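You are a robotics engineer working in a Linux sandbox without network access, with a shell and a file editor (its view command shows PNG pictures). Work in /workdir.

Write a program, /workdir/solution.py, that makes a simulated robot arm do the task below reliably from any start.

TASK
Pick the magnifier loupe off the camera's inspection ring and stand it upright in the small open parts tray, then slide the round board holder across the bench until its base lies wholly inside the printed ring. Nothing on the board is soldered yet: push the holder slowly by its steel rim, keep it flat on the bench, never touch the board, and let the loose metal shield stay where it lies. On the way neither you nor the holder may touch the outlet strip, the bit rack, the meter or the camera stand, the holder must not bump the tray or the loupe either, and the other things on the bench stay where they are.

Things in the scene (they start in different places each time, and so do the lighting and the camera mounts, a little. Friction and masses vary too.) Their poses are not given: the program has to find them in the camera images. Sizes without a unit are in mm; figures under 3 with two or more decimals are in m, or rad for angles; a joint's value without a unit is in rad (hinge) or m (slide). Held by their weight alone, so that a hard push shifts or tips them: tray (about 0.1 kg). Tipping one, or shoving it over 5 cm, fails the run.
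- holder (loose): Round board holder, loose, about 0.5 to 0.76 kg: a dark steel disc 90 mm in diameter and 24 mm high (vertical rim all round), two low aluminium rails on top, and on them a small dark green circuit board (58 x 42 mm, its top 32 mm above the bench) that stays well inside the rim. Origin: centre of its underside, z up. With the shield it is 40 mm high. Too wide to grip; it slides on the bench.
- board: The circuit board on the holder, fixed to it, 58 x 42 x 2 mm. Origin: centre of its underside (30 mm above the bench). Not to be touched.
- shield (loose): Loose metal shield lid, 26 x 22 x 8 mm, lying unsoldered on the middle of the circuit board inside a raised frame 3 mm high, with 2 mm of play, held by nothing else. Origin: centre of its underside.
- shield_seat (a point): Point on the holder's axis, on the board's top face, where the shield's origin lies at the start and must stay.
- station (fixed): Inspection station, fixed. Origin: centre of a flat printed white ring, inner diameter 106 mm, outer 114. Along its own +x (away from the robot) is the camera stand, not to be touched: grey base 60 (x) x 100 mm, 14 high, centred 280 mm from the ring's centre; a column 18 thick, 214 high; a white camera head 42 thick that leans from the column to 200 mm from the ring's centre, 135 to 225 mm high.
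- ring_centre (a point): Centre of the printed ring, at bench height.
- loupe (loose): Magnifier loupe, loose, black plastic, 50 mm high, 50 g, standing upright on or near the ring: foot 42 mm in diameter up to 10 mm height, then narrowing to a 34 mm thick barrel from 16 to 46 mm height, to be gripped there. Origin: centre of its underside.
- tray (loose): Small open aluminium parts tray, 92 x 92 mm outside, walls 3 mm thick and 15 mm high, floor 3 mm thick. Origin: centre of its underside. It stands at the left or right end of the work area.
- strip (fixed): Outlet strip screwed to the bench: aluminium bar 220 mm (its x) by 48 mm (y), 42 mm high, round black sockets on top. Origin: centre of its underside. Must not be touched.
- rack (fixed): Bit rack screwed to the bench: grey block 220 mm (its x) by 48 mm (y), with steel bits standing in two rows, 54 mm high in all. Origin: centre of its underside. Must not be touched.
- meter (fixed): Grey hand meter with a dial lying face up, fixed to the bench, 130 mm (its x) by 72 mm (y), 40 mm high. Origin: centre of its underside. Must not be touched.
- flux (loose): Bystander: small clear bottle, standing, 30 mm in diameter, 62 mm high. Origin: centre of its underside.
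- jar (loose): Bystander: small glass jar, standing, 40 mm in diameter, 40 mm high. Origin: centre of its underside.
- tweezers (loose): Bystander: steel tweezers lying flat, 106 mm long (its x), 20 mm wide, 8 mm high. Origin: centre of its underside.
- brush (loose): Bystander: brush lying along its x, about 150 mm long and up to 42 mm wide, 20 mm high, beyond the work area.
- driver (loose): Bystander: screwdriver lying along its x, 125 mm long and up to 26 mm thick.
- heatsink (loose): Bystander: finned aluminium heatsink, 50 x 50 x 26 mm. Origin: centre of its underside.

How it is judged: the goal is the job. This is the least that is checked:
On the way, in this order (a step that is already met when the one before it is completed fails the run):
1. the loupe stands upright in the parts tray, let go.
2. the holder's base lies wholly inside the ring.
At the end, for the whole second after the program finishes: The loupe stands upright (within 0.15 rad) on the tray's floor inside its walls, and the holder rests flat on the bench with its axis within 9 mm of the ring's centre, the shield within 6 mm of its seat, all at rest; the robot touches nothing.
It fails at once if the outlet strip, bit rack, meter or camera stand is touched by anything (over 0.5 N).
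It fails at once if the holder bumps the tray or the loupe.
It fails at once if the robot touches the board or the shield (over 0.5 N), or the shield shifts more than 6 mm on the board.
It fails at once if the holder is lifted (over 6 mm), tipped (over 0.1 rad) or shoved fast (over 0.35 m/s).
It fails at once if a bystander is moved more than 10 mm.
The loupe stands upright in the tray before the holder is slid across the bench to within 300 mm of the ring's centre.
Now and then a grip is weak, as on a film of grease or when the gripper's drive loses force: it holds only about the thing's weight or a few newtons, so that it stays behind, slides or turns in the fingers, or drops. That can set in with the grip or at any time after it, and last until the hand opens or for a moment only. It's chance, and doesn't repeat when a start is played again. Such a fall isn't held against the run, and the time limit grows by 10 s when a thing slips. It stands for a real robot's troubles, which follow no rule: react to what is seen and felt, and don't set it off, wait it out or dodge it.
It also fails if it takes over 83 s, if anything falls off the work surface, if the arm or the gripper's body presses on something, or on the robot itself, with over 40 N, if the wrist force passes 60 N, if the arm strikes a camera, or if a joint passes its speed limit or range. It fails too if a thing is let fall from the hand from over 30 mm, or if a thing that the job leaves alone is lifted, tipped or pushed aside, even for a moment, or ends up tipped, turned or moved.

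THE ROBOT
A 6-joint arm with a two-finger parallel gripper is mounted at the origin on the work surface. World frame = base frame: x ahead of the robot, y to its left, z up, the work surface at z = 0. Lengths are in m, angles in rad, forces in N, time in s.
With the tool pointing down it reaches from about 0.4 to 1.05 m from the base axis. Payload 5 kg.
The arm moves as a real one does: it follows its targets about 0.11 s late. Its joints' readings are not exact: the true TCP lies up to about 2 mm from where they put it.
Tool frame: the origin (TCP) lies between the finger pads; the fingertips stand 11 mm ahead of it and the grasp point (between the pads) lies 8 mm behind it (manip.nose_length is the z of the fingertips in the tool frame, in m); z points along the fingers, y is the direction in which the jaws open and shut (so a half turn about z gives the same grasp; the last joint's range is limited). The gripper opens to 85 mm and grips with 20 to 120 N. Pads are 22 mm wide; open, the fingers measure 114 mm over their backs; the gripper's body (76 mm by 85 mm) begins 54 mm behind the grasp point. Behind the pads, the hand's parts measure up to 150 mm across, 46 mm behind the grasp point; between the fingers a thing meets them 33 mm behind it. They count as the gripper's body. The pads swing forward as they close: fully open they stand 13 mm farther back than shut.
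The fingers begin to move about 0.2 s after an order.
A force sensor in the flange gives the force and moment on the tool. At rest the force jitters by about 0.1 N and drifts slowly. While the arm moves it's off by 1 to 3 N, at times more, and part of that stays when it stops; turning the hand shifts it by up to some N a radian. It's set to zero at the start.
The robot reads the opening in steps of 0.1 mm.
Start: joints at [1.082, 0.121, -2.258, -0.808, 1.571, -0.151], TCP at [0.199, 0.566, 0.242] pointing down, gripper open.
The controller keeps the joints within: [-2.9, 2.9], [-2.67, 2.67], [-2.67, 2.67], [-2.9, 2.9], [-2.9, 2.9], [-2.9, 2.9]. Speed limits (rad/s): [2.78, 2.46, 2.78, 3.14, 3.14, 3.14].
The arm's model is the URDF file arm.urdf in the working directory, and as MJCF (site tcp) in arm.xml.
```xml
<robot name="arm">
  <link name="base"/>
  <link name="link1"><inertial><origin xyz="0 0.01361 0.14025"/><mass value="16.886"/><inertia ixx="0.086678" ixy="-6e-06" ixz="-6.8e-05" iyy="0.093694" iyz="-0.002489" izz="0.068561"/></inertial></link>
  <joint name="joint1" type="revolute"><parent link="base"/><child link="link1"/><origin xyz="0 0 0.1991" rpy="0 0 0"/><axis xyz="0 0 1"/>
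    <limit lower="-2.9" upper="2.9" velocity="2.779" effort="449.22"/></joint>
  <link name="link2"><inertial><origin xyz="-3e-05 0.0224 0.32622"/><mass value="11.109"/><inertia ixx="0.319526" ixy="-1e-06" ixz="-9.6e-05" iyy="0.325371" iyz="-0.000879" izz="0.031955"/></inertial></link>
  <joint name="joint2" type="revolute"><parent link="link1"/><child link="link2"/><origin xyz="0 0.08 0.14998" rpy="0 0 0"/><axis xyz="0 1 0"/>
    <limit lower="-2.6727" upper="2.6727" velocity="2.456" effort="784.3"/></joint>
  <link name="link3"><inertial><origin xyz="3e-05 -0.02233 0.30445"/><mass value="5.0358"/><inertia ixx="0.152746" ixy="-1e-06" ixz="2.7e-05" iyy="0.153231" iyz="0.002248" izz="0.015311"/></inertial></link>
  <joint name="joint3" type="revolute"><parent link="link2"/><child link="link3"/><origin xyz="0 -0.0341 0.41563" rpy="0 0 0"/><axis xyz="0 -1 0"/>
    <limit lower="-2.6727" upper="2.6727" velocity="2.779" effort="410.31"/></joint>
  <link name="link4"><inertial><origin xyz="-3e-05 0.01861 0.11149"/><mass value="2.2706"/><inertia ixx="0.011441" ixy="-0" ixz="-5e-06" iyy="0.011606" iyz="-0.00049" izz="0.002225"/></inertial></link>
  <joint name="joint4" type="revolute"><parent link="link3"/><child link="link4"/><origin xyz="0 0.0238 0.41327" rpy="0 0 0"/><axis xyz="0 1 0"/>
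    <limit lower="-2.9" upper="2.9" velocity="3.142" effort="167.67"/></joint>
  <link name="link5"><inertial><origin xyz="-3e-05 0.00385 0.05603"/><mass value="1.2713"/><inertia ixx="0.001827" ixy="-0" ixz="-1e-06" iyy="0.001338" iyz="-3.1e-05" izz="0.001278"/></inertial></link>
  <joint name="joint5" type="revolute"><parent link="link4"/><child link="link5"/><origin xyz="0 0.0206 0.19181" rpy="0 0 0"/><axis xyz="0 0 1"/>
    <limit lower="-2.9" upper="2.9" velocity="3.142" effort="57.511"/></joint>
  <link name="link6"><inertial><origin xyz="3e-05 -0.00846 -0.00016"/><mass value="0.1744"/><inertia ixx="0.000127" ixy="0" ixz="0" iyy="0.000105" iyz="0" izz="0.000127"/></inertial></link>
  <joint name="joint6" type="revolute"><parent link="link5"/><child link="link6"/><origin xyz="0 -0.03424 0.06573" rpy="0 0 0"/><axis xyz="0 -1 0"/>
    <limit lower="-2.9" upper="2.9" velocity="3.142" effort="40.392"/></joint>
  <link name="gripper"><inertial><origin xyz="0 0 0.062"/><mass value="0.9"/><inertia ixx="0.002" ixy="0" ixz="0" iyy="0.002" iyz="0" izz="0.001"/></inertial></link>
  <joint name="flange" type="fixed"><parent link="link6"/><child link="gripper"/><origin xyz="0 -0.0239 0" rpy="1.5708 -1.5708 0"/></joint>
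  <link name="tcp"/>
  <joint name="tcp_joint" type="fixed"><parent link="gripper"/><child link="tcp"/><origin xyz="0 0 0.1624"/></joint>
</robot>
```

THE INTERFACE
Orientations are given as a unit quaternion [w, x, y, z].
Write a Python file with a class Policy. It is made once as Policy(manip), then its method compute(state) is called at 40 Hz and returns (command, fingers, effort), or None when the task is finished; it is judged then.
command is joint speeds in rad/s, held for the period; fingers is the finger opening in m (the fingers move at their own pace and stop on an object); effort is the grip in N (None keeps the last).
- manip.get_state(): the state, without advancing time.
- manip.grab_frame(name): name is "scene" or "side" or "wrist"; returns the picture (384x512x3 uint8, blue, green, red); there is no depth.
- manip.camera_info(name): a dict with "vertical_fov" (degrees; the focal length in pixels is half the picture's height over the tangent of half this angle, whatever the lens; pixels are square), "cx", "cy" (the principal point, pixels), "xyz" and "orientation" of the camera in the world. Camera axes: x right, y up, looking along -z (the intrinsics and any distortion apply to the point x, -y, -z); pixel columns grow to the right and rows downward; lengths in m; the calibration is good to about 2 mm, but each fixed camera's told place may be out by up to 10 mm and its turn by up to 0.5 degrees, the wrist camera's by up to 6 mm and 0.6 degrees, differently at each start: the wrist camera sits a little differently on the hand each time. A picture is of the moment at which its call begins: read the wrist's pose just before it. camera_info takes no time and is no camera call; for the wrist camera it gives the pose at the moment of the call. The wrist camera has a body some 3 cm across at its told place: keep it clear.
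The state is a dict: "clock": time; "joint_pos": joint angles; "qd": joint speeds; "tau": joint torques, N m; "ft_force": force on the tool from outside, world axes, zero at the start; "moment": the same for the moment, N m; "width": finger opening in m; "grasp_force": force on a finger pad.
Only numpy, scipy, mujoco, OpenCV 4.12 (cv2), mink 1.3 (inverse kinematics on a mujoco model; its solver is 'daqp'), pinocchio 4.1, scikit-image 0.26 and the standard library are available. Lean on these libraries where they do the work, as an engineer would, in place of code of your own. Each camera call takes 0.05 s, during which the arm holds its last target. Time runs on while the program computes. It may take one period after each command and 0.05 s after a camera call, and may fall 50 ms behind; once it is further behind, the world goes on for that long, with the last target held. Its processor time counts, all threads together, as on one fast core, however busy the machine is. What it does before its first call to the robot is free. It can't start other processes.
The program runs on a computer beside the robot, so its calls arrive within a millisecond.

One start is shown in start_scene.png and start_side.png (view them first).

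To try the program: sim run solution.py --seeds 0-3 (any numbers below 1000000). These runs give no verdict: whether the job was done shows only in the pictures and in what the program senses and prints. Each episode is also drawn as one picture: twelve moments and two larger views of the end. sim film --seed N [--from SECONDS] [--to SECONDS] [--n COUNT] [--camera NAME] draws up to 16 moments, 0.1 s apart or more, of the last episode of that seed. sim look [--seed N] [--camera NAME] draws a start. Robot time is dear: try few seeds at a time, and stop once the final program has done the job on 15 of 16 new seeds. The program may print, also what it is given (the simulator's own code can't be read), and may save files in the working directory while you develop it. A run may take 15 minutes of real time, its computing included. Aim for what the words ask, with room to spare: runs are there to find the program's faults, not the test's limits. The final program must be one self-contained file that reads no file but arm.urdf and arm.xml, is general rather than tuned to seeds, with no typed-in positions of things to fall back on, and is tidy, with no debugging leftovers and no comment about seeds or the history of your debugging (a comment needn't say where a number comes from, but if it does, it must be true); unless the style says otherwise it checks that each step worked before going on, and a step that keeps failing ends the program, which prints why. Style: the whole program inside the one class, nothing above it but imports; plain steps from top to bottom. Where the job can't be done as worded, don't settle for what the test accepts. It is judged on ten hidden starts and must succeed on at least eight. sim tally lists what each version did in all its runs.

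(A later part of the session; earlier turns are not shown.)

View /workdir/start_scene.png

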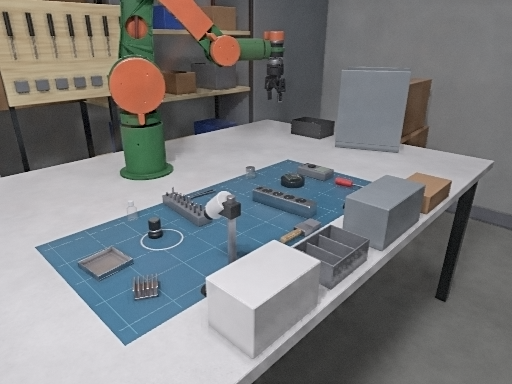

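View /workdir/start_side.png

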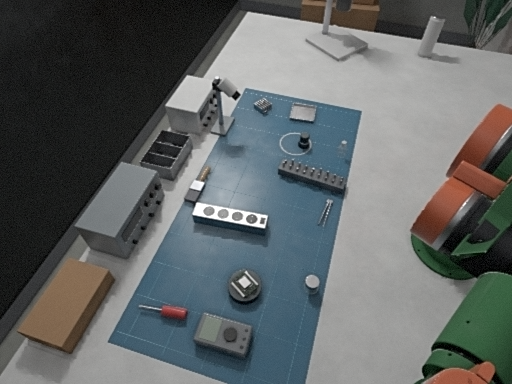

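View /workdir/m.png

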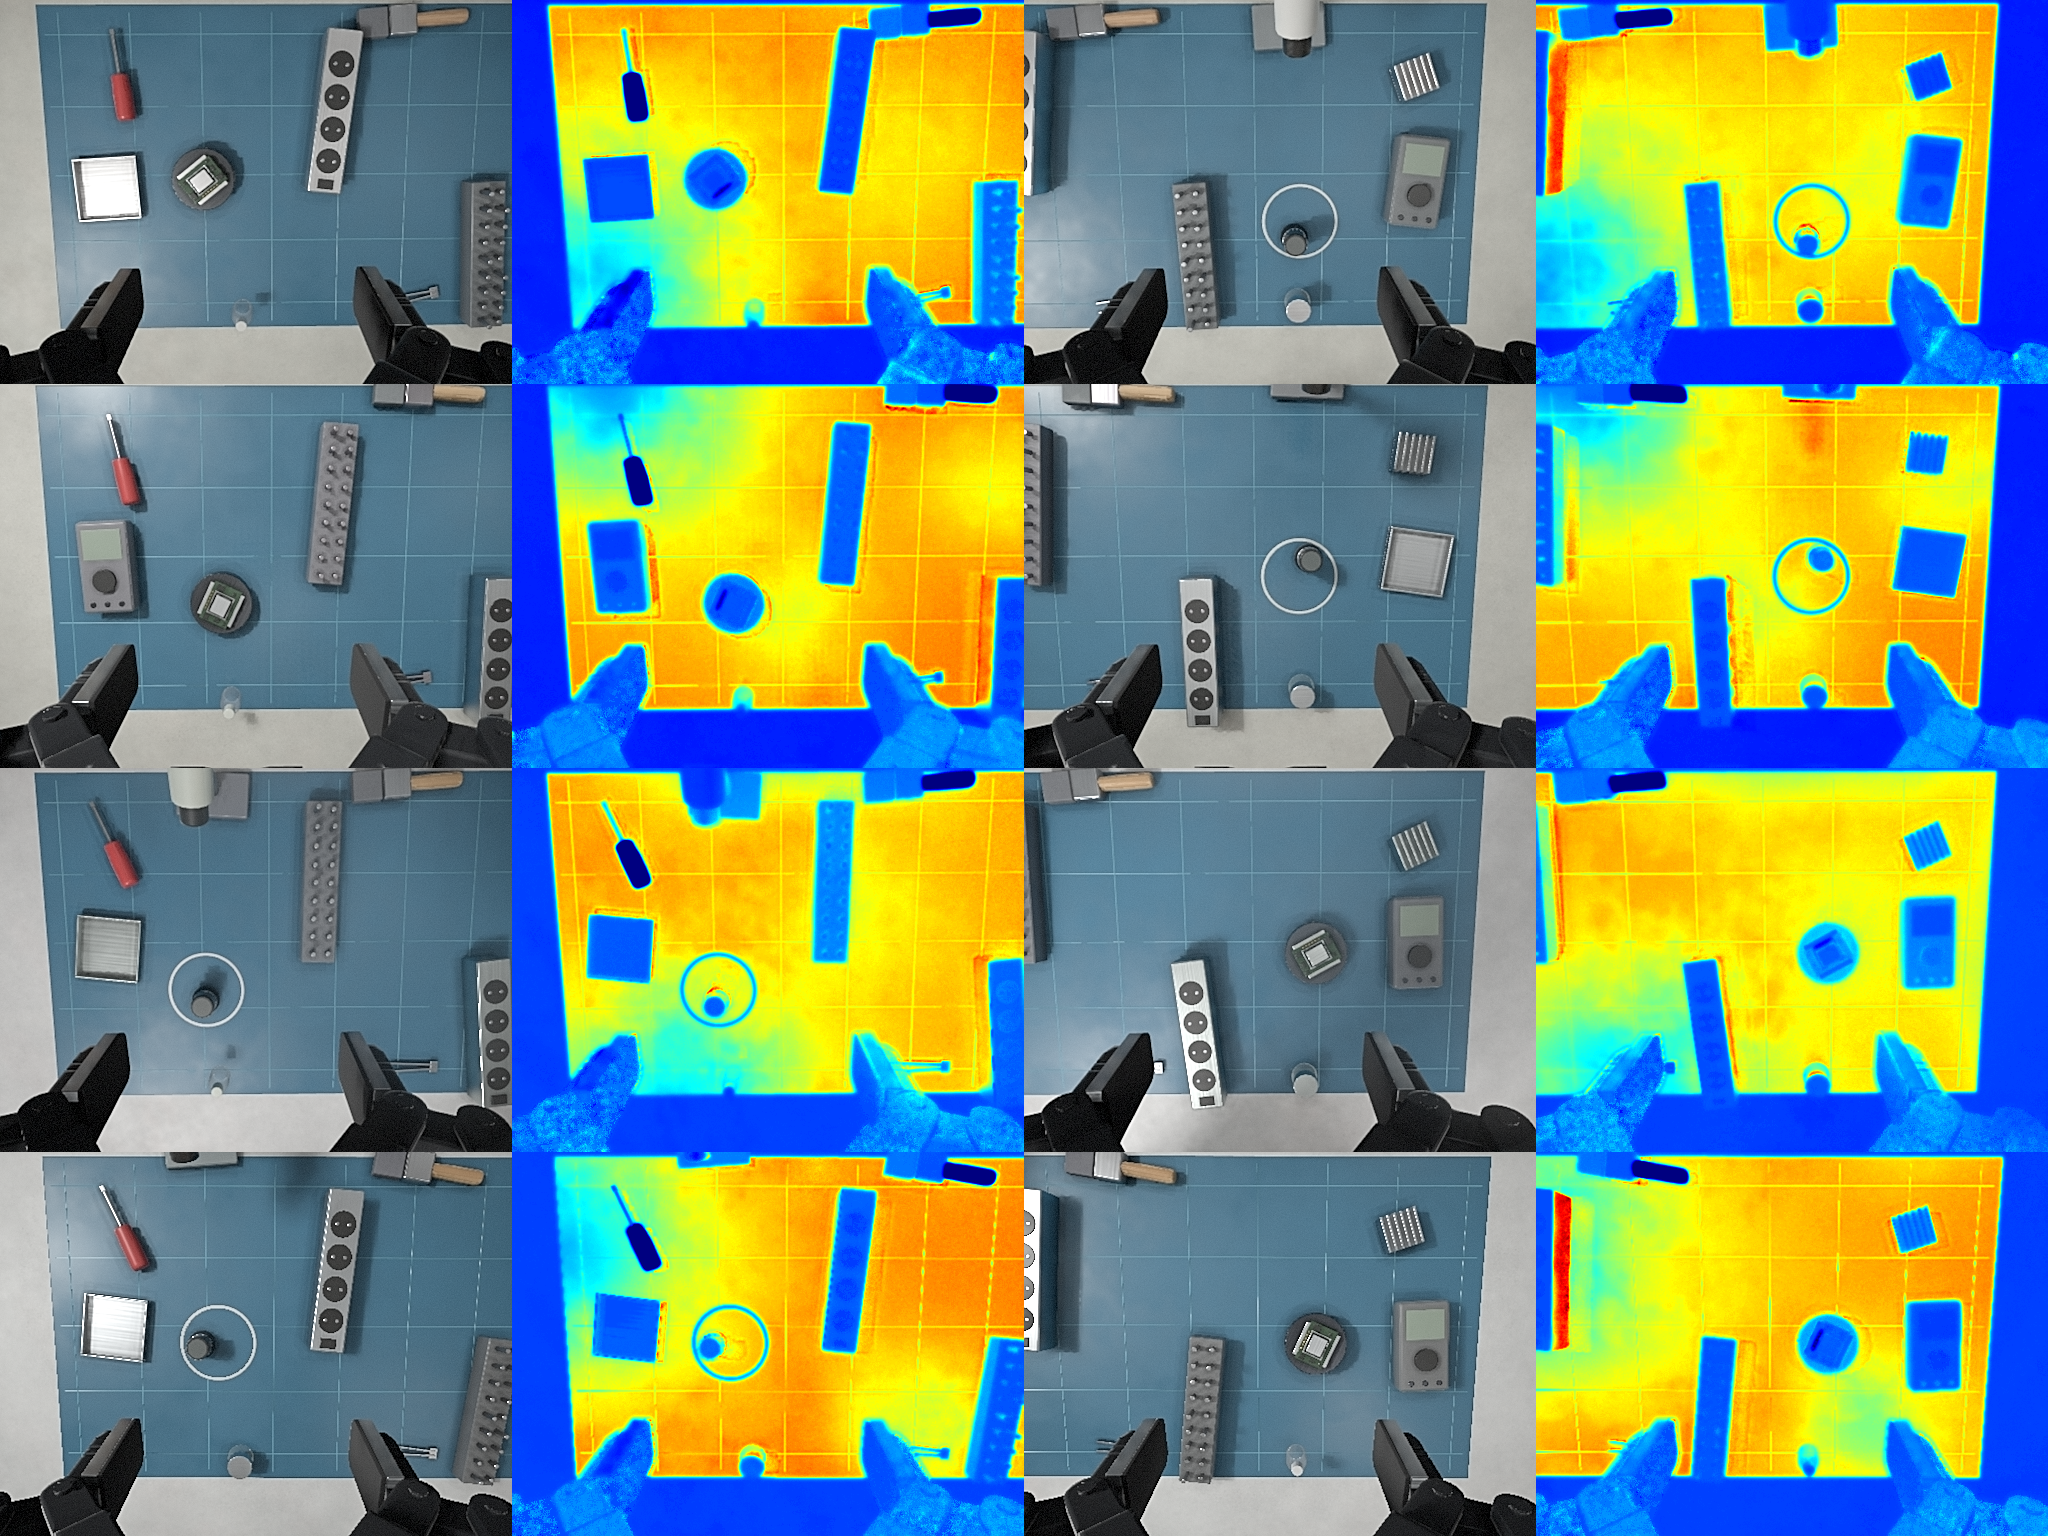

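```bash
cd /workdir; cat > solution.py <<'E'
import cv2
import mink
import mujoco
import numpy as np
from scipy import ndimage, optimize
from scipy.spatial.transform import Rotation
from skimage import graph, measure


class Policy:
    """Stands the loupe in the tray, then pushes the board holder into the ring.

    The wrist camera maps the bench: whatever is not the blue of the mat is a thing.
    The holder is pushed in straight legs by the two parted fingers, which centre it like a fork.
    Steps are generators that yield joint speeds; a hand pose is [x, y, z, yaw, tilt].
    """

    # Things (m).
    RING_RADIUS = 0.055
    HOLDER_RADIUS, HOLDER_RIM = 0.045, 0.024
    LOUPE_FOOT_RADIUS, LOUPE_TOP_RADIUS, LOUPE_BARREL, LOUPE_HEIGHT = 0.021, 0.016, 0.034, 0.050
    TRAY_HALF, TRAY_WALL, TRAY_FLOOR = 0.046, 0.015, 0.003
    TALLEST = 0.062
    STAND_DISTANCE, STAND_SECTOR = 0.185, 0.35  # keep-out for the camera stand, seen from the ring

    # Hand (m, rad, N).
    OPEN, LOUPE_GAP, FORK_GAP = 0.085, 0.066, 0.060
    GRIP_FORCE = 30.0
    FORK_REACH = 0.011 + np.sqrt(HOLDER_RADIUS**2 - (FORK_GAP / 2) ** 2)  # TCP to the holder's axis
    BACK_OFF = 0.008
    WRIST_RANGE = 2.78

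    # Heights of the TCP (m) and speeds (m/s, rad/s).
    PUSH_Z, GRIP_Z, CARRY_Z, HOVER_Z, LOOK_Z = 0.019, 0.031, 0.069, 0.110, 0.160
    TRAVEL_SPEED, CARRY_SPEED, PUSH_SPEED, TOUCH_SPEED, TURN_RATE = 0.45, 0.15, 0.06, 0.015, 1.6
    PERIOD = 0.025

    # Map of the work area: rows along x, columns along y.
    MAP_ORIGIN, MAP_SHAPE, CELL = np.array([0.34, -0.60]), (290, 600), 0.002

    def __init__(self, manip):
        cv2.setNumThreads(1)
        self.manip = manip
        model = mujoco.MjModel.from_xml_path("arm.xml")
        self.arm = mink.Configuration(model)
        self.tcp_task = mink.FrameTask("tcp", "site", position_cost=1.0, orientation_cost=0.5)
        self.limits = [mink.ConfigurationLimit(model),
                       mink.VelocityLimit(model, {f"joint{i}": 2.2 for i in range(1, 7)})]
        self.cells = self.MAP_ORIGIN + self.CELL * np.moveaxis(np.indices(self.MAP_SHAPE), 0, -1)

        self.state = manip.get_state()
        self.arm.update(self.state["joint_pos"])
        tcp = self.arm.get_transform_frame_to_world("tcp", "site").as_matrix()
        self.pose = np.array([*tcp[:3, 3], np.arctan2(tcp[1, 0], tcp[0, 0]), 0.0])
        self.gap = self.OPEN
        self.mount_error = np.zeros(6)  # shift and turn of the wrist camera, in its own axes
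        self.steps = self.run()

    def compute(self, state):
        self.state = state
        try:
            return next(self.steps), self.gap, self.GRIP_FORCE
        except StopIteration:
            return None
        except RuntimeError as reason:
            print(f"Stopped: {reason}")
            return None

    # ------------------------------------------------------------------ the job

    def run(self):
        yield from self.survey_bench()
        yield from self.put_loupe_in_tray()
        yield from self.push_holder_into_ring()

    def survey_bench(self):
        """Sweep the bench, calibrate the camera on the ring, then find the things and obstacles."""
        views = []
        for y in np.linspace(0.42, -0.42, 5):
            yield from self.move([0.52, y, 0.40, 0.0, 0.2])
            views.append((yield from self.look()))
        self.ring = self.find_ring(views)
        for yaw in (0.0, -np.sign(self.ring[1]) * np.pi / 2):
            views.append((yield from self.look_down_on(self.ring, yaw)))
        self.calibrate_on_ring(views)
        self.map_bench(views)

    def put_loupe_in_tray(self):
        for _ in range(4):
            if (yield from self.pick_loupe()) and (yield from self.carry_loupe()):
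                yield from self.lower_loupe()
            else:
                print("The loupe is not in the fingers; looking for it.")
            yield from self.let_go()
            yield from self.find_loupe_again()
            if self.in_tray(self.loupe):
                print(f"The loupe stands in the tray, {1e3 * np.linalg.norm(self.loupe - self.tray):.0f} mm off centre.")
                return
        raise RuntimeError("the loupe is not in the tray after four tries")

    def push_holder_into_ring(self):
        view = yield from self.look_down_on(self.holder, self.pose[3])
        self.holder = self.measure_holder(view, self.holder)
        for _ in range(4):
            yield from self.push_along(self.plan_push())
            yield from self.move(self.fork_pose(self.holder, self.pose[3], self.BACK_OFF), self.PUSH_SPEED)
            yield from self.move_to_height(self.HOVER_Z, 0.2)
            view = yield from self.look_down_on(self.holder, self.pose[3])
            self.holder = self.measure_holder(view, self.holder)
            miss = np.linalg.norm(self.measure_ring(view) - self.holder)
            if miss < 0.005:
                print(f"The holder lies in the ring, {1e3 * miss:.1f} mm off centre.")
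                return
            print(f"The holder is {1e3 * miss:.0f} mm from the ring's centre; pushing again.")
        raise RuntimeError("the holder is not in the ring after four tries")

    # ------------------------------------------------------------------ loupe steps

    def pick_loupe(self):
        """Grip the barrel from above and lift; true if the loupe came along."""
        self.gap = self.LOUPE_GAP
        yield from self.move([*self.loupe, self.HOVER_Z, self.plan_grip(), 0.0])
        yield from self.wait(0.15)
        if (yield from self.move_to_height(self.GRIP_Z, 0.1, until=self.force_over(10.0))):
            return False
        yield from self.set_fingers(0.0)
        if not self.holds_loupe():
            return False
        yield from self.move_to_height(self.CARRY_Z, 0.1)
        yield from self.wait(0.2)
        return self.holds_loupe()

    def carry_loupe(self):
        """Carry the loupe to above the tray; false as soon as it leaves the fingers."""
        yield from self.move(self.plan_carry(), self.CARRY_SPEED, until=lambda: not self.holds_loupe())
        yield from self.wait(0.2)
        return self.holds_loupe()

    def lower_loupe(self):
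        """Feel for the tray's floor, since the loupe may have slid down in the fingers."""
        floor = self.GRIP_Z + self.TRAY_FLOOR
        yield from self.move_to_height(floor + 0.030, 0.1)
        yield from self.wait(0.2)
        yield from self.move_to_height(floor - 0.001, self.TOUCH_SPEED, until=self.force_over(3.0))

    def let_go(self):
        yield from self.set_fingers(self.LOUPE_GAP)
        yield from self.move_to_height(max(self.HOVER_Z, self.pose[2]), 0.2)
        self.gap = self.OPEN

    def find_loupe_again(self):
        """Look from two sides near the hand: only an upright loupe shows its top at full height in both."""
        spot, yaw = self.pose[:2], self.pose[3]
        views = []
        for side in (-1, 1):
            views.append((yield from self.look_down_on(spot + side * 0.05 * self.unit(yaw + np.pi / 2), yaw)))
        self.loupe = self.find_loupe(views, spot, 0.13)

    def holds_loupe(self):
        return abs(self.state["width"] - self.LOUPE_BARREL) < 0.006

    def in_tray(self, point):
        return self.square_distance(point - self.tray, self.tray_yaw) < self.TRAY_HALF - self.LOUPE_FOOT_RADIUS

    # ------------------------------------------------------------------ holder steps

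    def push_along(self, corners):
        """Push from corner to corner, and return early if the holder does not come along."""
        yaws = self.leg_yaws(corners)
        self.gap = self.FORK_GAP
        start = self.fork_pose(self.holder, yaws[0], self.BACK_OFF)
        yield from self.move([*start[:2], self.HOVER_Z, *start[3:]])
        yield from self.move_to_height(0.045, 0.15)
        yield from self.wait(0.15)
        if (yield from self.move(start, 0.04, until=self.force_over(6.0))):
            return
        for leg, (corner, yaw) in enumerate(zip(corners[1:], yaws), 1):
            if leg > 1:
                around = np.linspace(self.pose[3], yaw, 12)
                yield from self.move(self.fork_pose(self.holder, around, self.BACK_OFF), self.PUSH_SPEED)
            goal = corner - 0.015 * self.unit(yaw) if leg == len(yaws) else corner
            blocked = yield from self.move(self.fork_pose(goal, yaw), self.PUSH_SPEED, until=self.force_over(20.0))
            view = yield from self.look()
            in_fork = self.pose[:2] + self.FORK_REACH * self.unit(yaw)
            self.holder = self.measure_holder(view, in_fork)
            if blocked or np.linalg.norm(self.holder - in_fork) > 0.012:
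                return
        # The last stretch is measured between the holder and the ring in one picture.
        rest = self.measure_ring(view) - self.holder
        slack = max((self.holder - in_fork) @ self.unit(yaw) - 0.002, 0.0) * self.unit(yaw)
        yield from self.move(self.pose + [*(rest + slack), 0, 0, 0], 0.025, until=self.force_over(20.0))
        yield from self.wait(0.25)
        self.holder = self.holder + rest

    def fork_pose(self, centre, yaw, back=0.0):
        """Hand pose(s) with both fingers on the rim of a holder at centre, or back behind it."""
        xy = centre - (self.FORK_REACH + back) * self.unit(yaw)
        return np.stack(np.broadcast_arrays(xy[..., 0], xy[..., 1], self.PUSH_Z, yaw, 0.0), axis=-1)

    # ------------------------------------------------------------------ planning

    def plan_grip(self):
        """The yaw with room for the open fingers and, best, the wrist camera turned from the stand."""
        turns = np.linspace(-np.pi / 2, np.pi / 2, 25)
        yaws = self.reachable_yaw(-np.sign(self.ring[1]) * np.pi / 2 + turns, self.loupe)
        across = (self.LOUPE_GAP / 2 + 0.008) * self.unit(yaws + np.pi / 2)
        room = np.minimum(self.read(self.room_tall, self.loupe + across), self.read(self.room_tall, self.loupe - across))
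        best = np.argmax(np.minimum(room, 0.035) - 0.005 * abs(turns))
        if room[best] < 0.016:
            raise RuntimeError("there is no room for the fingers around the loupe")
        return yaws[best]

    def plan_carry(self):
        """Poses low over the free mat, rising only in narrow gaps and at the tray."""
        route = self.widest_route(self.room_carry, self.pose[:2], self.tray, self.LOUPE_FOOT_RADIUS)
        route = ndimage.gaussian_filter1d(np.pad(route, ((30, 30), (0, 0)), "edge"), 10, axis=0, mode="nearest")
        z = np.full(len(route), self.CARRY_Z)
        z[np.linalg.norm(route - self.tray, axis=1) < 0.09] += 0.012
        z[self.read(self.room_carry, route) < self.LOUPE_FOOT_RADIUS + 0.012] = self.HOVER_Z
        z = ndimage.uniform_filter1d(ndimage.maximum_filter1d(z, 21), 21)
        return np.column_stack([route, z, np.tile(self.pose[3:], (len(route), 1))])

    def plan_push(self):
        """Corners of a few straight legs from the holder to the ring, placed for the most clearance."""
        route = self.widest_route(self.room, self.holder, self.ring, self.HOLDER_RADIUS)
        corners = measure.approximate_polygon(route, 0.02)

        def cost(inner):
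            trial = np.vstack([self.holder, inner.reshape(-1, 2), self.ring])
            legs = np.diff(trial, axis=0)
            lengths = np.linalg.norm(legs, axis=1)
            skew = 1 - np.sum(legs * self.unit(self.leg_yaws(trial)), axis=1) / (lengths + 1e-9)
            crowding = np.exp(-self.push_clearances(trial) / 0.008).sum()
            return lengths.sum() + 0.1 * crowding + 5.0 * skew.sum()

        if len(corners) > 2:
            best = optimize.minimize(cost, corners[1:-1].ravel(), method="SLSQP",
                                     bounds=[(v - 0.06, v + 0.06) for v in corners[1:-1].ravel()],
                                     options={"eps": 3e-4, "maxiter": 40, "ftol": 1e-4})
            corners[1:-1] = min(best.x, corners[1:-1].ravel(), key=cost).reshape(-1, 2)
        if self.push_clearances(corners).min() < 0.003:
            raise RuntimeError("there is no clear way to push the holder to the ring")
        return corners

    def push_clearances(self, corners):
        """Clearances of the holder and the hand's parts, taken as circles, along the legs and turns."""
        yaws = np.repeat(self.leg_yaws(corners), 2)
        keys = np.column_stack([np.repeat(corners, 2, axis=0)[1:-1], yaws])
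        samples = np.linspace(keys[:-1], keys[1:], 16).reshape(-1, 3)
        centre, ahead, left = samples[:, :2], self.unit(samples[:, 2]), self.unit(samples[:, 2] + np.pi / 2)
        tcp = centre - (self.FORK_REACH + self.BACK_OFF / 2) * ahead
        parts = [(self.room, centre, self.HOLDER_RADIUS),
                 (self.room_stand, tcp, 0.060),  # wrist
                 (self.room_stand, tcp + 0.08 * ahead, 0.030)]  # wrist camera
        for side in (left, -left):
            parts += [(self.room, tcp + (self.FORK_GAP / 2 + 0.007) * side, 0.016),  # finger
                      (self.room_tall, tcp + (self.FORK_GAP / 2 + 0.019) * side, 0.018)]  # knuckle
        return np.array([self.read(room, points) - radius for room, points, radius in parts])

    def leg_yaws(self, corners):
        legs = np.diff(corners, axis=0)
        yaws = np.arctan2(legs[:, 1], legs[:, 0])
        for end in (corners[:-1], corners[1:]):
            yaws = self.reachable_yaw(yaws, end - self.FORK_REACH * self.unit(yaws))
        return yaws

    def reachable_yaw(self, yaw, xy):
        """The nearest yaw that the last joint allows with the TCP at xy (the arm's plane lies 90 mm aside)."""
        base = np.arctan2(xy[..., 1], xy[..., 0]) - np.arcsin(0.09 / np.linalg.norm(xy, axis=-1))
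        return base + np.clip((yaw - base + np.pi) % (2 * np.pi) - np.pi, -self.WRIST_RANGE, self.WRIST_RANGE)

    def widest_route(self, room, start, goal, radius):
        """A short route for a disc that keeps away from obstacles, and the hand away from the stand."""
        clearance = np.minimum(room - radius, self.room_stand - 0.09)
        ends = [np.round((point - self.MAP_ORIGIN) / self.CELL).astype(int) for point in (start, goal)]
        route, _ = graph.route_through_array(1 + 30 * np.exp(-clearance / 0.008), *ends)
        return np.vstack([start, self.MAP_ORIGIN + self.CELL * np.array(route), goal])

    # ------------------------------------------------------------------ finding things

    def find_ring(self, views):
        ring, score = self.match(self.solid_at(views, 0.0),
                                 lambda p: abs(np.linalg.norm(p, axis=-1) - self.RING_RADIUS) - 0.002)
        for view in views:
            found = self.match(self.solid_at([view], 0.0),
                               lambda p: abs(np.linalg.norm(p, axis=-1) - self.RING_RADIUS) - 0.002)
            if found[1] > score:
                ring, score = found
        if score < 0.3:
            raise RuntimeError("the ring was not found")
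        return ring

    def calibrate_on_ring(self, views):
        """Fit the camera's mounting error and the ring's centre so that all views agree."""
        sightings = []
        for view in views:
            centre, points = self.fit_circle(view, self.ring, self.RING_RADIUS, 0.0, line=True)
            if centre is not None:
                sightings.append((view, self.to_pixels(view, points, 0.0)))
        if len(sightings) < 3:
            raise RuntimeError("the ring was not seen often enough to calibrate the camera")

        def residuals(x):
            self.ring, self.mount_error = x[:2], x[2:]
            radii = [np.linalg.norm(self.to_bench(view, pixels, 0.0) - self.ring, axis=1) for view, pixels in sightings]
            return np.r_[(np.concatenate(radii) - self.RING_RADIUS) / 0.003, x[2:5] / 0.004, x[5:] / 0.007]

        fit = optimize.least_squares(residuals, np.r_[self.ring, self.mount_error], x_scale=0.005).x
        self.ring, self.mount_error = fit[:2], fit[2:]

    def map_bench(self, views):
        """Find the holder, tray and loupe, and the distance from every cell to the other things."""
        self.holder, score = self.match(self.solid_at(views, self.HOLDER_RIM),
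                                        lambda p: np.linalg.norm(p, axis=-1) - self.HOLDER_RADIUS)
        if score < 0.6:
            raise RuntimeError("the holder was not found")
        solid = self.solid_at(views, self.TRAY_WALL)
        squares = [(*self.match(solid, lambda p: self.square_distance(p, yaw) - self.TRAY_HALF), yaw)
                   for yaw in np.radians(np.arange(0, 90, 5))]
        self.tray, score, self.tray_yaw = max(squares, key=lambda square: square[1])
        if score < 0.6:
            raise RuntimeError("the tray was not found")
        self.loupe = self.find_loupe(views, self.ring, 0.09)

        layers = {z: ndimage.binary_opening(self.solid_at(views, z) > 0.5, np.ones((2, 2)))
                  for z in (0.003, 0.008, 0.015, 0.024, 0.033, 0.042, 0.052, self.TALLEST)}
        # Of the clear bottle only the cap shows surely, and the body is wider.
        layers[self.TALLEST] = self.distances(layers[self.TALLEST]) < 0.009
        others = ~(self.within(self.ring, self.RING_RADIUS + 0.007) | self.within(self.loupe, 0.034)
                   | self.within(self.holder, self.HOLDER_RADIUS + 0.018))
        things = others & np.any(list(layers.values()), axis=0)
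        from_tray = self.square_distance(self.cells - self.tray, self.tray_yaw) - self.TRAY_HALF
        self.room = self.distances(things | (from_tray < 0))
        self.room_carry = self.distances(things & (from_tray > 0.02) | self.within(self.holder, self.HOLDER_RADIUS))
        self.room_tall = self.distances(others & np.any([layers[z] for z in layers if z > 0.03], axis=0))
        outward = self.cells - self.ring
        self.room_stand = self.distances(~self.within(self.ring, self.STAND_DISTANCE)
                                         & (abs(np.arctan2(outward[..., 1], outward[..., 0])) < self.STAND_SECTOR))

    def find_loupe(self, views, near, reach):
        loupe, score = self.match(self.solid_at(views, self.LOUPE_HEIGHT),
                                  lambda p: np.linalg.norm(p, axis=-1) - self.LOUPE_TOP_RADIUS, self.within(near, reach))
        if score < 0.5:
            raise RuntimeError("no upright loupe was found")
        return loupe

    def measure_holder(self, view, near):
        rough, _ = self.match(self.solid_at([view], self.HOLDER_RIM),
                              lambda p: np.linalg.norm(p, axis=-1) - self.HOLDER_RADIUS, self.within(near, 0.08))
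        centre, _ = self.fit_circle(view, rough, self.HOLDER_RADIUS, self.HOLDER_RIM)
        if centre is None:
            raise RuntimeError("the holder was lost from sight")
        return centre

    def measure_ring(self, view):
        """The ring's centre as this view has it, or as surveyed if too little of it shows."""
        centre, _ = self.fit_circle(view, self.ring, self.RING_RADIUS, 0.0, line=True)
        return centre if centre is not None and np.linalg.norm(centre - self.ring) < 0.005 else self.ring

    # ------------------------------------------------------------------ vision tools

    def look_down_on(self, point, yaw):
        """Take a view with the wrist camera above the point."""
        yield from self.move([*(point - 0.07 * self.unit(yaw)), self.LOOK_Z, yaw, 0.0])
        return (yield from self.look())

    def look(self):
        yield from self.wait(0.25)
        return self.make_view(self.manip.camera_info("wrist"), self.manip.grab_frame("wrist"))

    def make_view(self, camera, picture):
        """A view: the camera's told pose and lens, how blue each pixel is, and where no finger hides it."""
        rows, columns = picture.shape[:2]
        focal = rows / 2 / np.tan(np.radians(camera["vertical_fov"]) / 2)
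        blue, _, red = cv2.split(cv2.GaussianBlur(picture.astype(np.float32), (0, 0), 0.7))
        view = {"xyz": np.array(camera["xyz"]),
                "turn": Rotation.from_quat(np.roll(camera["orientation"], -1)).as_matrix(),
                "lens": np.array([[focal, 0, -camera["cx"]], [0, -focal, -camera["cy"]], [0, 0, -1]]),
                "blue": (blue - red) / np.minimum(blue + red + 20, 180),
                "clear": np.ones((rows, columns), np.float32)}
        tool = self.projection(view) @ self.arm.get_transform_frame_to_world("tcp", "site").as_matrix()
        outline = ((0.016, -0.006, 0.011), (0.016, 0.020, 0.011), (0.022, 0.040, -0.040),
                   (0.026, 0.040, -0.075), (0.026, -0.006, -0.075))
        for side in (-1, 1):
            corners = np.array([[front * x, side * (self.state["width"] / 2 + y), z, 1]
                                for x, y, z in outline for front in (-1, 1)]) @ tool.T
            cv2.fillConvexPoly(view["clear"], cv2.convexHull((corners[:, :2] / corners[:, 2:]).astype(np.int32)), 0)
        return view

    def projection(self, view):
        """The 3 x 4 matrix from the world to the view's pixels, with the mounting error taken out."""
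        xyz = view["xyz"] + view["turn"] @ self.mount_error[:3]
        turn = view["turn"] @ cv2.Rodrigues(self.mount_error[3:])[0]
        return view["lens"] @ turn.T @ np.column_stack([np.eye(3), -xyz])

    def homography(self, view, z):
        return self.projection(view) @ np.array([[1, 0, 0], [0, 1, 0], [0, 0, z], [0, 0, 1]])

    def to_pixels(self, view, points, z):
        return cv2.perspectiveTransform(points.reshape(1, -1, 2), self.homography(view, z)).reshape(points.shape)

    def to_bench(self, view, pixels, z):
        return cv2.perspectiveTransform(pixels[None], np.linalg.inv(self.homography(view, z)))[0]

    def solid_at(self, views, z):
        """Map of the level z: 0 where some view sees through it to the mat, 1 where none does."""
        cell_to_bench = np.array([[0, self.CELL, self.MAP_ORIGIN[0]], [self.CELL, 0, self.MAP_ORIGIN[1]], [0, 0, 1]])
        blue = np.max([cv2.warpPerspective(view["blue"] * view["clear"], self.homography(view, z) @ cell_to_bench,
                                           self.MAP_SHAPE[::-1], flags=cv2.INTER_LINEAR | cv2.WARP_INVERSE_MAP)
                       for view in views], axis=0)
        return np.clip((0.21 - blue) / 0.1, 0, 1)

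    def match(self, solid, outside, allowed=True):
        """Best place and score (up to 1) of a shape given by its signed distance function."""
        distance = outside(self.CELL * (np.moveaxis(np.indices((81, 81)), 0, -1) - 40))
        inner, outer = (distance <= 0) * np.where(distance > -0.01, 1.0, 0.3), (distance > 0.001) & (distance < 0.009)
        score = cv2.filter2D(solid, -1, inner / inner.sum() - outer / outer.sum()) * allowed
        best = np.unravel_index(np.argmax(score), score.shape)
        return self.cells[best], score[best]

    def fit_circle(self, view, centre, radius, z, line=False):
        """Centre and outline points of a disc's edge, or a printed line, near centre; None if not seen."""
        rays = self.unit(np.linspace(0, 2 * np.pi, 90, endpoint=False))
        for span in (0.018, 0.006):
            radii = radius + np.arange(-span, span, 0.00025)
            pixels = self.to_pixels(view, centre + rays[:, None] * radii[:, None], z).astype(np.float32)
            blue, clear = (cv2.remap(view[name], pixels, None, cv2.INTER_LINEAR) for name in ("blue", "clear"))
            if line:
                response = ndimage.uniform_filter1d(ndimage.black_tophat(blue, (1, 33)), 13)
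            else:
                response = 10 * ndimage.gaussian_filter1d(np.minimum(blue, 0.25), 4, order=1)
            seen = (response.max(axis=1) > 0.06) & (clear.min(axis=1) > 0.9)
            points = (centre + rays * radii[response.argmax(axis=1), None])[seen]
            if len(points) < 25:
                return None, None
            fit = optimize.least_squares(lambda c: np.linalg.norm(points - c, axis=1) - radius, centre,
                                         loss="cauchy", f_scale=span / 10, x_scale=0.005, gtol=None)
            centre, points = fit.x, points[abs(fit.fun) < 0.002]
        return (centre, points) if len(points) >= 25 else (None, None)

    # ------------------------------------------------------------------ geometry

    @staticmethod
    def unit(angle):
        return np.stack([np.cos(angle), np.sin(angle)], axis=-1)

    def square_distance(self, offset, yaw):
        return np.maximum(abs(offset @ self.unit(yaw)), abs(offset @ self.unit(yaw + np.pi / 2)))

    def within(self, centre, radius):
        return np.linalg.norm(self.cells - centre, axis=-1) < radius

    def distances(self, occupied):
        return self.CELL * cv2.distanceTransform(np.uint8(~occupied), cv2.DIST_L2, cv2.DIST_MASK_PRECISE).astype(float)

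    def read(self, field, points):
        return ndimage.map_coordinates(field, ((points - self.MAP_ORIGIN) / self.CELL).T, order=1)

    # ------------------------------------------------------------------ motion

    def move(self, poses, speed=TRAVEL_SPEED, until=None):
        """Go through one or more poses with a smooth start and stop; true if until() cut it short."""
        path = np.vstack([self.pose, poses])
        steps = np.diff(path, axis=0)
        times = np.r_[0, np.cumsum(np.maximum(np.linalg.norm(steps[:, :3], axis=1) / speed,
                                              np.linalg.norm(steps[:, 3:], axis=1) / self.TURN_RATE))]
        ramp = np.hanning(int((0.25 + 0.5 * speed) / self.PERIOD))[1:-1]
        pace = np.convolve(np.ones(int(times[-1] / self.PERIOD) + 1), ramp)
        for time in times[-1] * np.cumsum(pace) / pace.sum():
            if until and until():
                return True
            yield self.track([np.interp(time, times, column) for column in path.T])
        return False

    def move_to_height(self, z, speed, until=None):
        return (yield from self.move([*self.pose[:2], z, *self.pose[3:]], speed, until))

    def wait(self, seconds):
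        for _ in range(round(seconds / self.PERIOD)):
            yield self.track(self.pose)

    def set_fingers(self, gap):
        """Order an opening and wait until the fingers stop."""
        self.gap = gap
        yield from self.wait(0.35)
        for _ in range(15):
            before = self.state["width"]
            yield from self.wait(0.1)
            if abs(self.state["width"] - before) < 0.0003:
                return

    def force_over(self, limit):
        """A test for whether the force on the tool has changed by more than limit from now."""
        start = np.array(self.state["ft_force"])
        return lambda: np.linalg.norm(self.state["ft_force"] - start) > limit

    def track(self, pose):
        """Joint speeds that bring the arm's target to the pose in one period."""
        self.pose = np.array(pose)
        turn = Rotation.from_euler("ZYX", [pose[3], -pose[4], np.pi]).as_matrix()
        self.tcp_task.set_target(mink.SE3.from_rotation_and_translation(mink.SO3.from_matrix(turn), self.pose[:3]))
        speeds = mink.solve_ik(self.arm, [self.tcp_task], self.PERIOD, "daqp", damping=1e-8, limits=self.limits)
        self.arm.integrate_inplace(speeds, self.PERIOD)
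        return speeds
E
cat > dev/off.py <<'E'
import sys,pickle,glob,time,numpy as np,cv2
sys.path.insert(0,'.')
from solution import Policy
np.set_printoptions(precision=4,suppress=True,linewidth=150)
class M:
    def get_state(s): return {'joint_pos':np.array([1.082,0.121,-2.258,-0.808,1.571,-0.151]),'width':0.085}
def load(f,n=None):
    P=Policy(M());raw=[r for r in pickle.load(open(f,'rb')) if r[0]=='wrist'][:n];V=[]
    for _,c,im,st,pose in raw:
        P.state=st;P.arm.update(st['joint_pos']);V.append(P.make_view(c,im));V[-1]['im']=im;V[-1]['pose']=pose
    return P,V
def draw(P,corners,carry):
    im=np.full(P.MAP_SHAPE+(3,),255,np.uint8);im[P.room_stand==0]=(200,200,255);im[P.room==0]=160;im[P.room_tall==0]=80
    px=lambda p:tuple(np.round((np.array(p)-P.MAP_ORIGIN)/P.CELL).astype(int)[::-1].tolist())
    for p,r,c in((P.ring,.055,(255,0,0)),(P.holder,.045,(0,0,255)),(P.loupe,.021,(0,150,0)),(P.tray,.02,(0,255,255))): cv2.circle(im,px(p),int(r/P.CELL),c,1)
    for a,b in zip(corners[:-1],corners[1:]): cv2.line(im,px(a),px(b),(0,0,255));cv2.circle(im,px(b),22,(0,0,255))
    for p in carry: cv2.circle(im,px(p[:2]),0 if p[2]<.09 else 2,(0,180,0))
    return im[::-1,::-1]
if __name__=='__main__':
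  out=[]
  for f in sorted(sum((glob.glob(a) for a in sys.argv[1:]),[])):
    P,V=load(f,7);m=P.match;sc=[]
    def mm(*a):
        r=m(*a);sc.append(round(float(r[1]),2));return r
    P.match=mm
    t=time.process_time();P.ring=P.find_ring(V[:5]);r0=P.ring;P.calibrate_on_ring(V);t1=time.process_time();P.map_bench(V);t2=time.process_time()
    c=P.plan_push();t3=time.process_time();P.pose=np.r_[P.loupe,.07,P.plan_grip(),0];k=P.plan_carry()
    print(f,'ring',r0,P.ring,'mount',P.mount_error,'\n  holder',P.holder,'tray',P.tray,'loupe',P.loupe,P.pose[3].round(2),'scores',max(sc[:-20]),sc[-20],max(sc[-19:-1]),sc[-1],'t',np.diff([t,t1,t2,t3]))
    print('  clear',P.push_clearances(c).min(1),'yaws',P.leg_yaws(c),'len',np.linalg.norm(np.diff(c,axis=0),axis=1))
    out.append(draw(P,c,k))
  while len(out)%2: out.append(out[0]*0)
  cv2.imwrite('m.png',np.vstack([np.hstack(out[i:i+2]) for i in range(0,len(out),2)]))
E
python dev/off.py 'data/c_*'
```

View /workdir/m.png

```text
Traceback (most recent call last):
  File "/workdir/dev/off.py", line 27, in <module>
    c=P.plan_push();t3=time.process_time();P.pose=np.r_[P.loupe,.07,P.plan_grip(),0];k=P.plan_carry()
  File "/workdir/solution.py", line 242, in plan_push
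    raise RuntimeError("there is no clear way to push the holder to the ring")
RuntimeError: there is no clear way to push the holder to the ring
```

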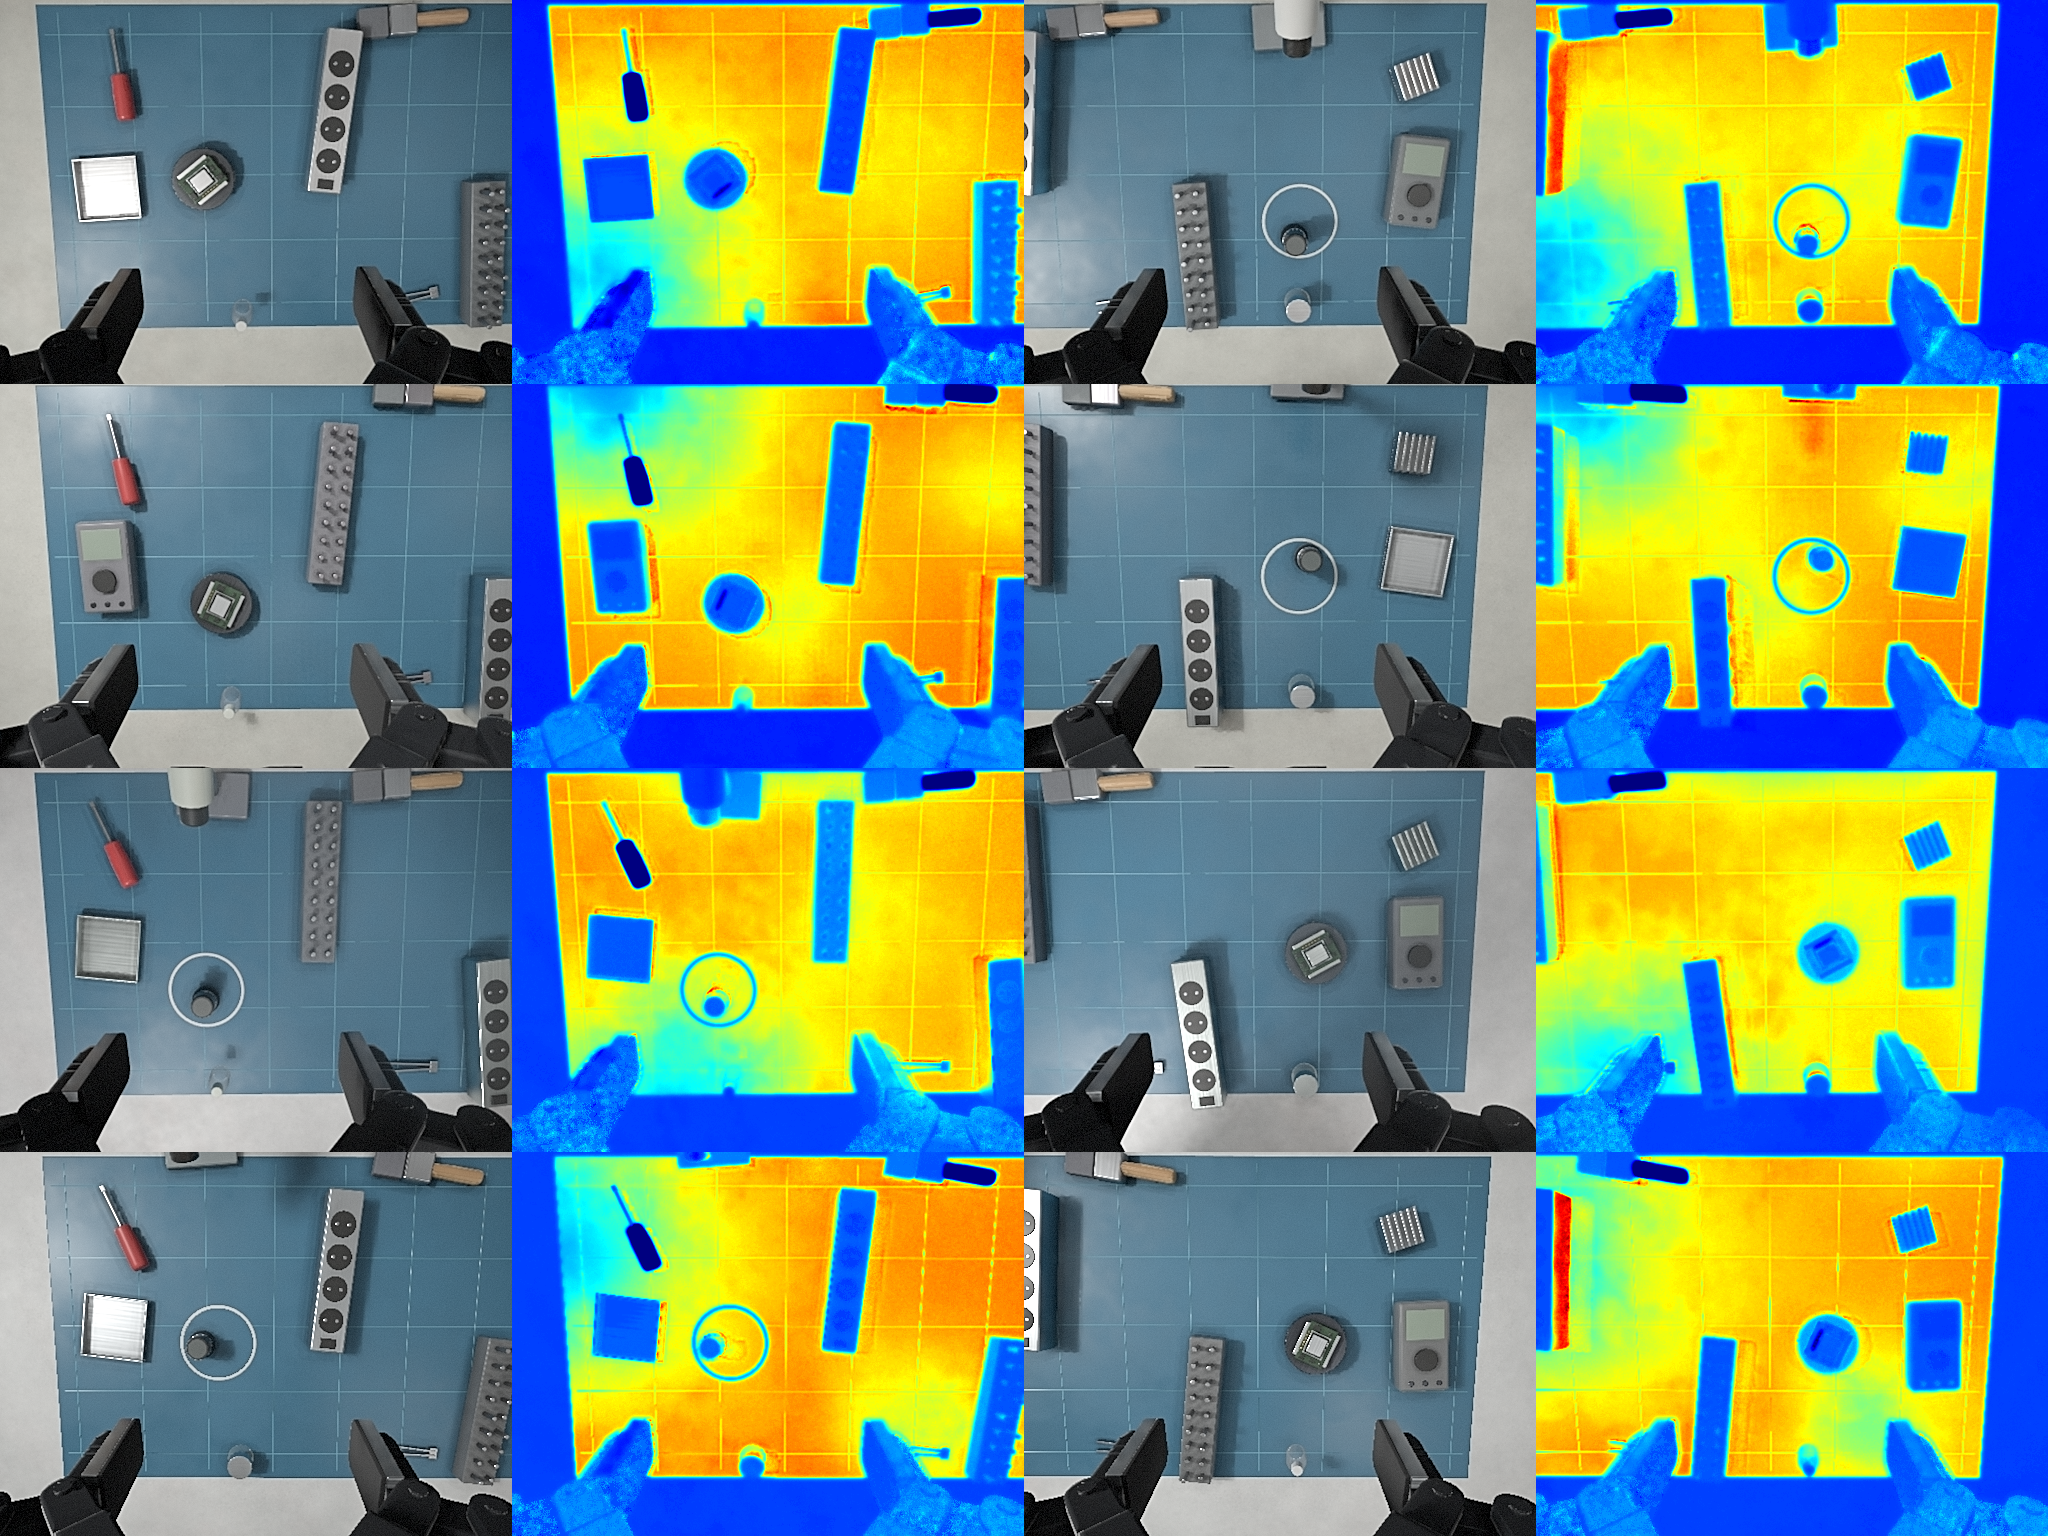

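```bash
cd /workdir; python - <<'E'
s=open('dev/off.py').read()
s=s.replace("    c=P.plan_push();t3","    try: c=P.plan_push()\n    except RuntimeError as e: print('FAIL',e);c=e.__traceback__.tb_next.tb_frame.f_locals['corners']\n    t3")
open('dev/off.py','w').write(s)
E
python dev/off.py 'data/c_*'
```

View /workdir/m.png

```text
FAIL there is no clear way to push the holder to the ring
data/c_92795.pkl ring [ 0.484 -0.264] [ 0.4871 -0.2647] mount [-0.0029  0.0036 -0.0002  0.0001 -0.0069 -0.0043] 
  holder [0.554 0.3  ] tray [0.54 0.44] loupe [ 0.466 -0.254] 1.05 scores 0.79 0.93 0.94 0.87 t [0.1616 0.542  0.4653]
  clear [-0.0054  0.0027  0.0144 -0.0023 -0.0162 -0.013  -0.018 ] yaws [-2.4153 -1.4424 -0.3103 -1.3644 -2.4543] len [0.1058 0.2247 0.1584 0.0982 0.2269]
FAIL there is no clear way to push the holder to the ring
data/c_93054.pkl ring [ 0.528 -0.264] [ 0.5286 -0.2641] mount [-0.0009  0.0004 -0.0019  0.0007 -0.0039 -0.0016] 
  holder [0.492 0.274] tray [ 0.552 -0.434] loupe [ 0.556 -0.278] 1.57 scores 0.8 0.89 0.95 0.86 t [0.1438 0.5124 0.1487]
  clear [-0.0188  0.0211  0.0343 -0.016  -0.018   0.0028 -0.0112] yaws [-1.5723 -0.15   -1.558  -2.3504] len [0.271  0.1518 0.1283 0.1633]
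FAIL there is no clear way to push the holder to the ring
data/c_94285.pkl ring [0.482 0.3  ] [0.4821 0.2998] mount [ 0.      0.0001 -0.0009 -0.0006 -0.001  -0.0033] 
  holder [ 0.544 -0.288] tray [0.548 0.438] loupe [0.47  0.298] -1.57 scores 0.84 0.69 0.94 0.88 t [0.1387 0.5559 0.0846]
  clear [-0.003   0.1179  0.1469 -0.011  -0.018  -0.0035 -0.0175] yaws [0.8806 1.8097 2.567  1.5362] len [0.1726 0.1306 0.174  0.2384]
FAIL there is no clear way to push the holder to the ring
data/c_96532.pkl ring [0.528 0.282] [0.5286 0.2827] mount [ 0.     -0.0002  0.0014 -0.0012  0.0018  0.0053] 
  holder [ 0.532 -0.284] tray [0.552 0.434] loupe [0.528 0.306] -1.57 scores 0.81 0.7 0.96 0.9 t [0.1205 0.4622 0.1519]
  clear [-0.003   0.1501  0.1281 -0.0111 -0.018  -0.0035 -0.0173] yaws [0.614  1.8068 2.5876 1.6045 0.819 ] len [0.158  0.1738 0.1564 0.1915 0.0932]
```

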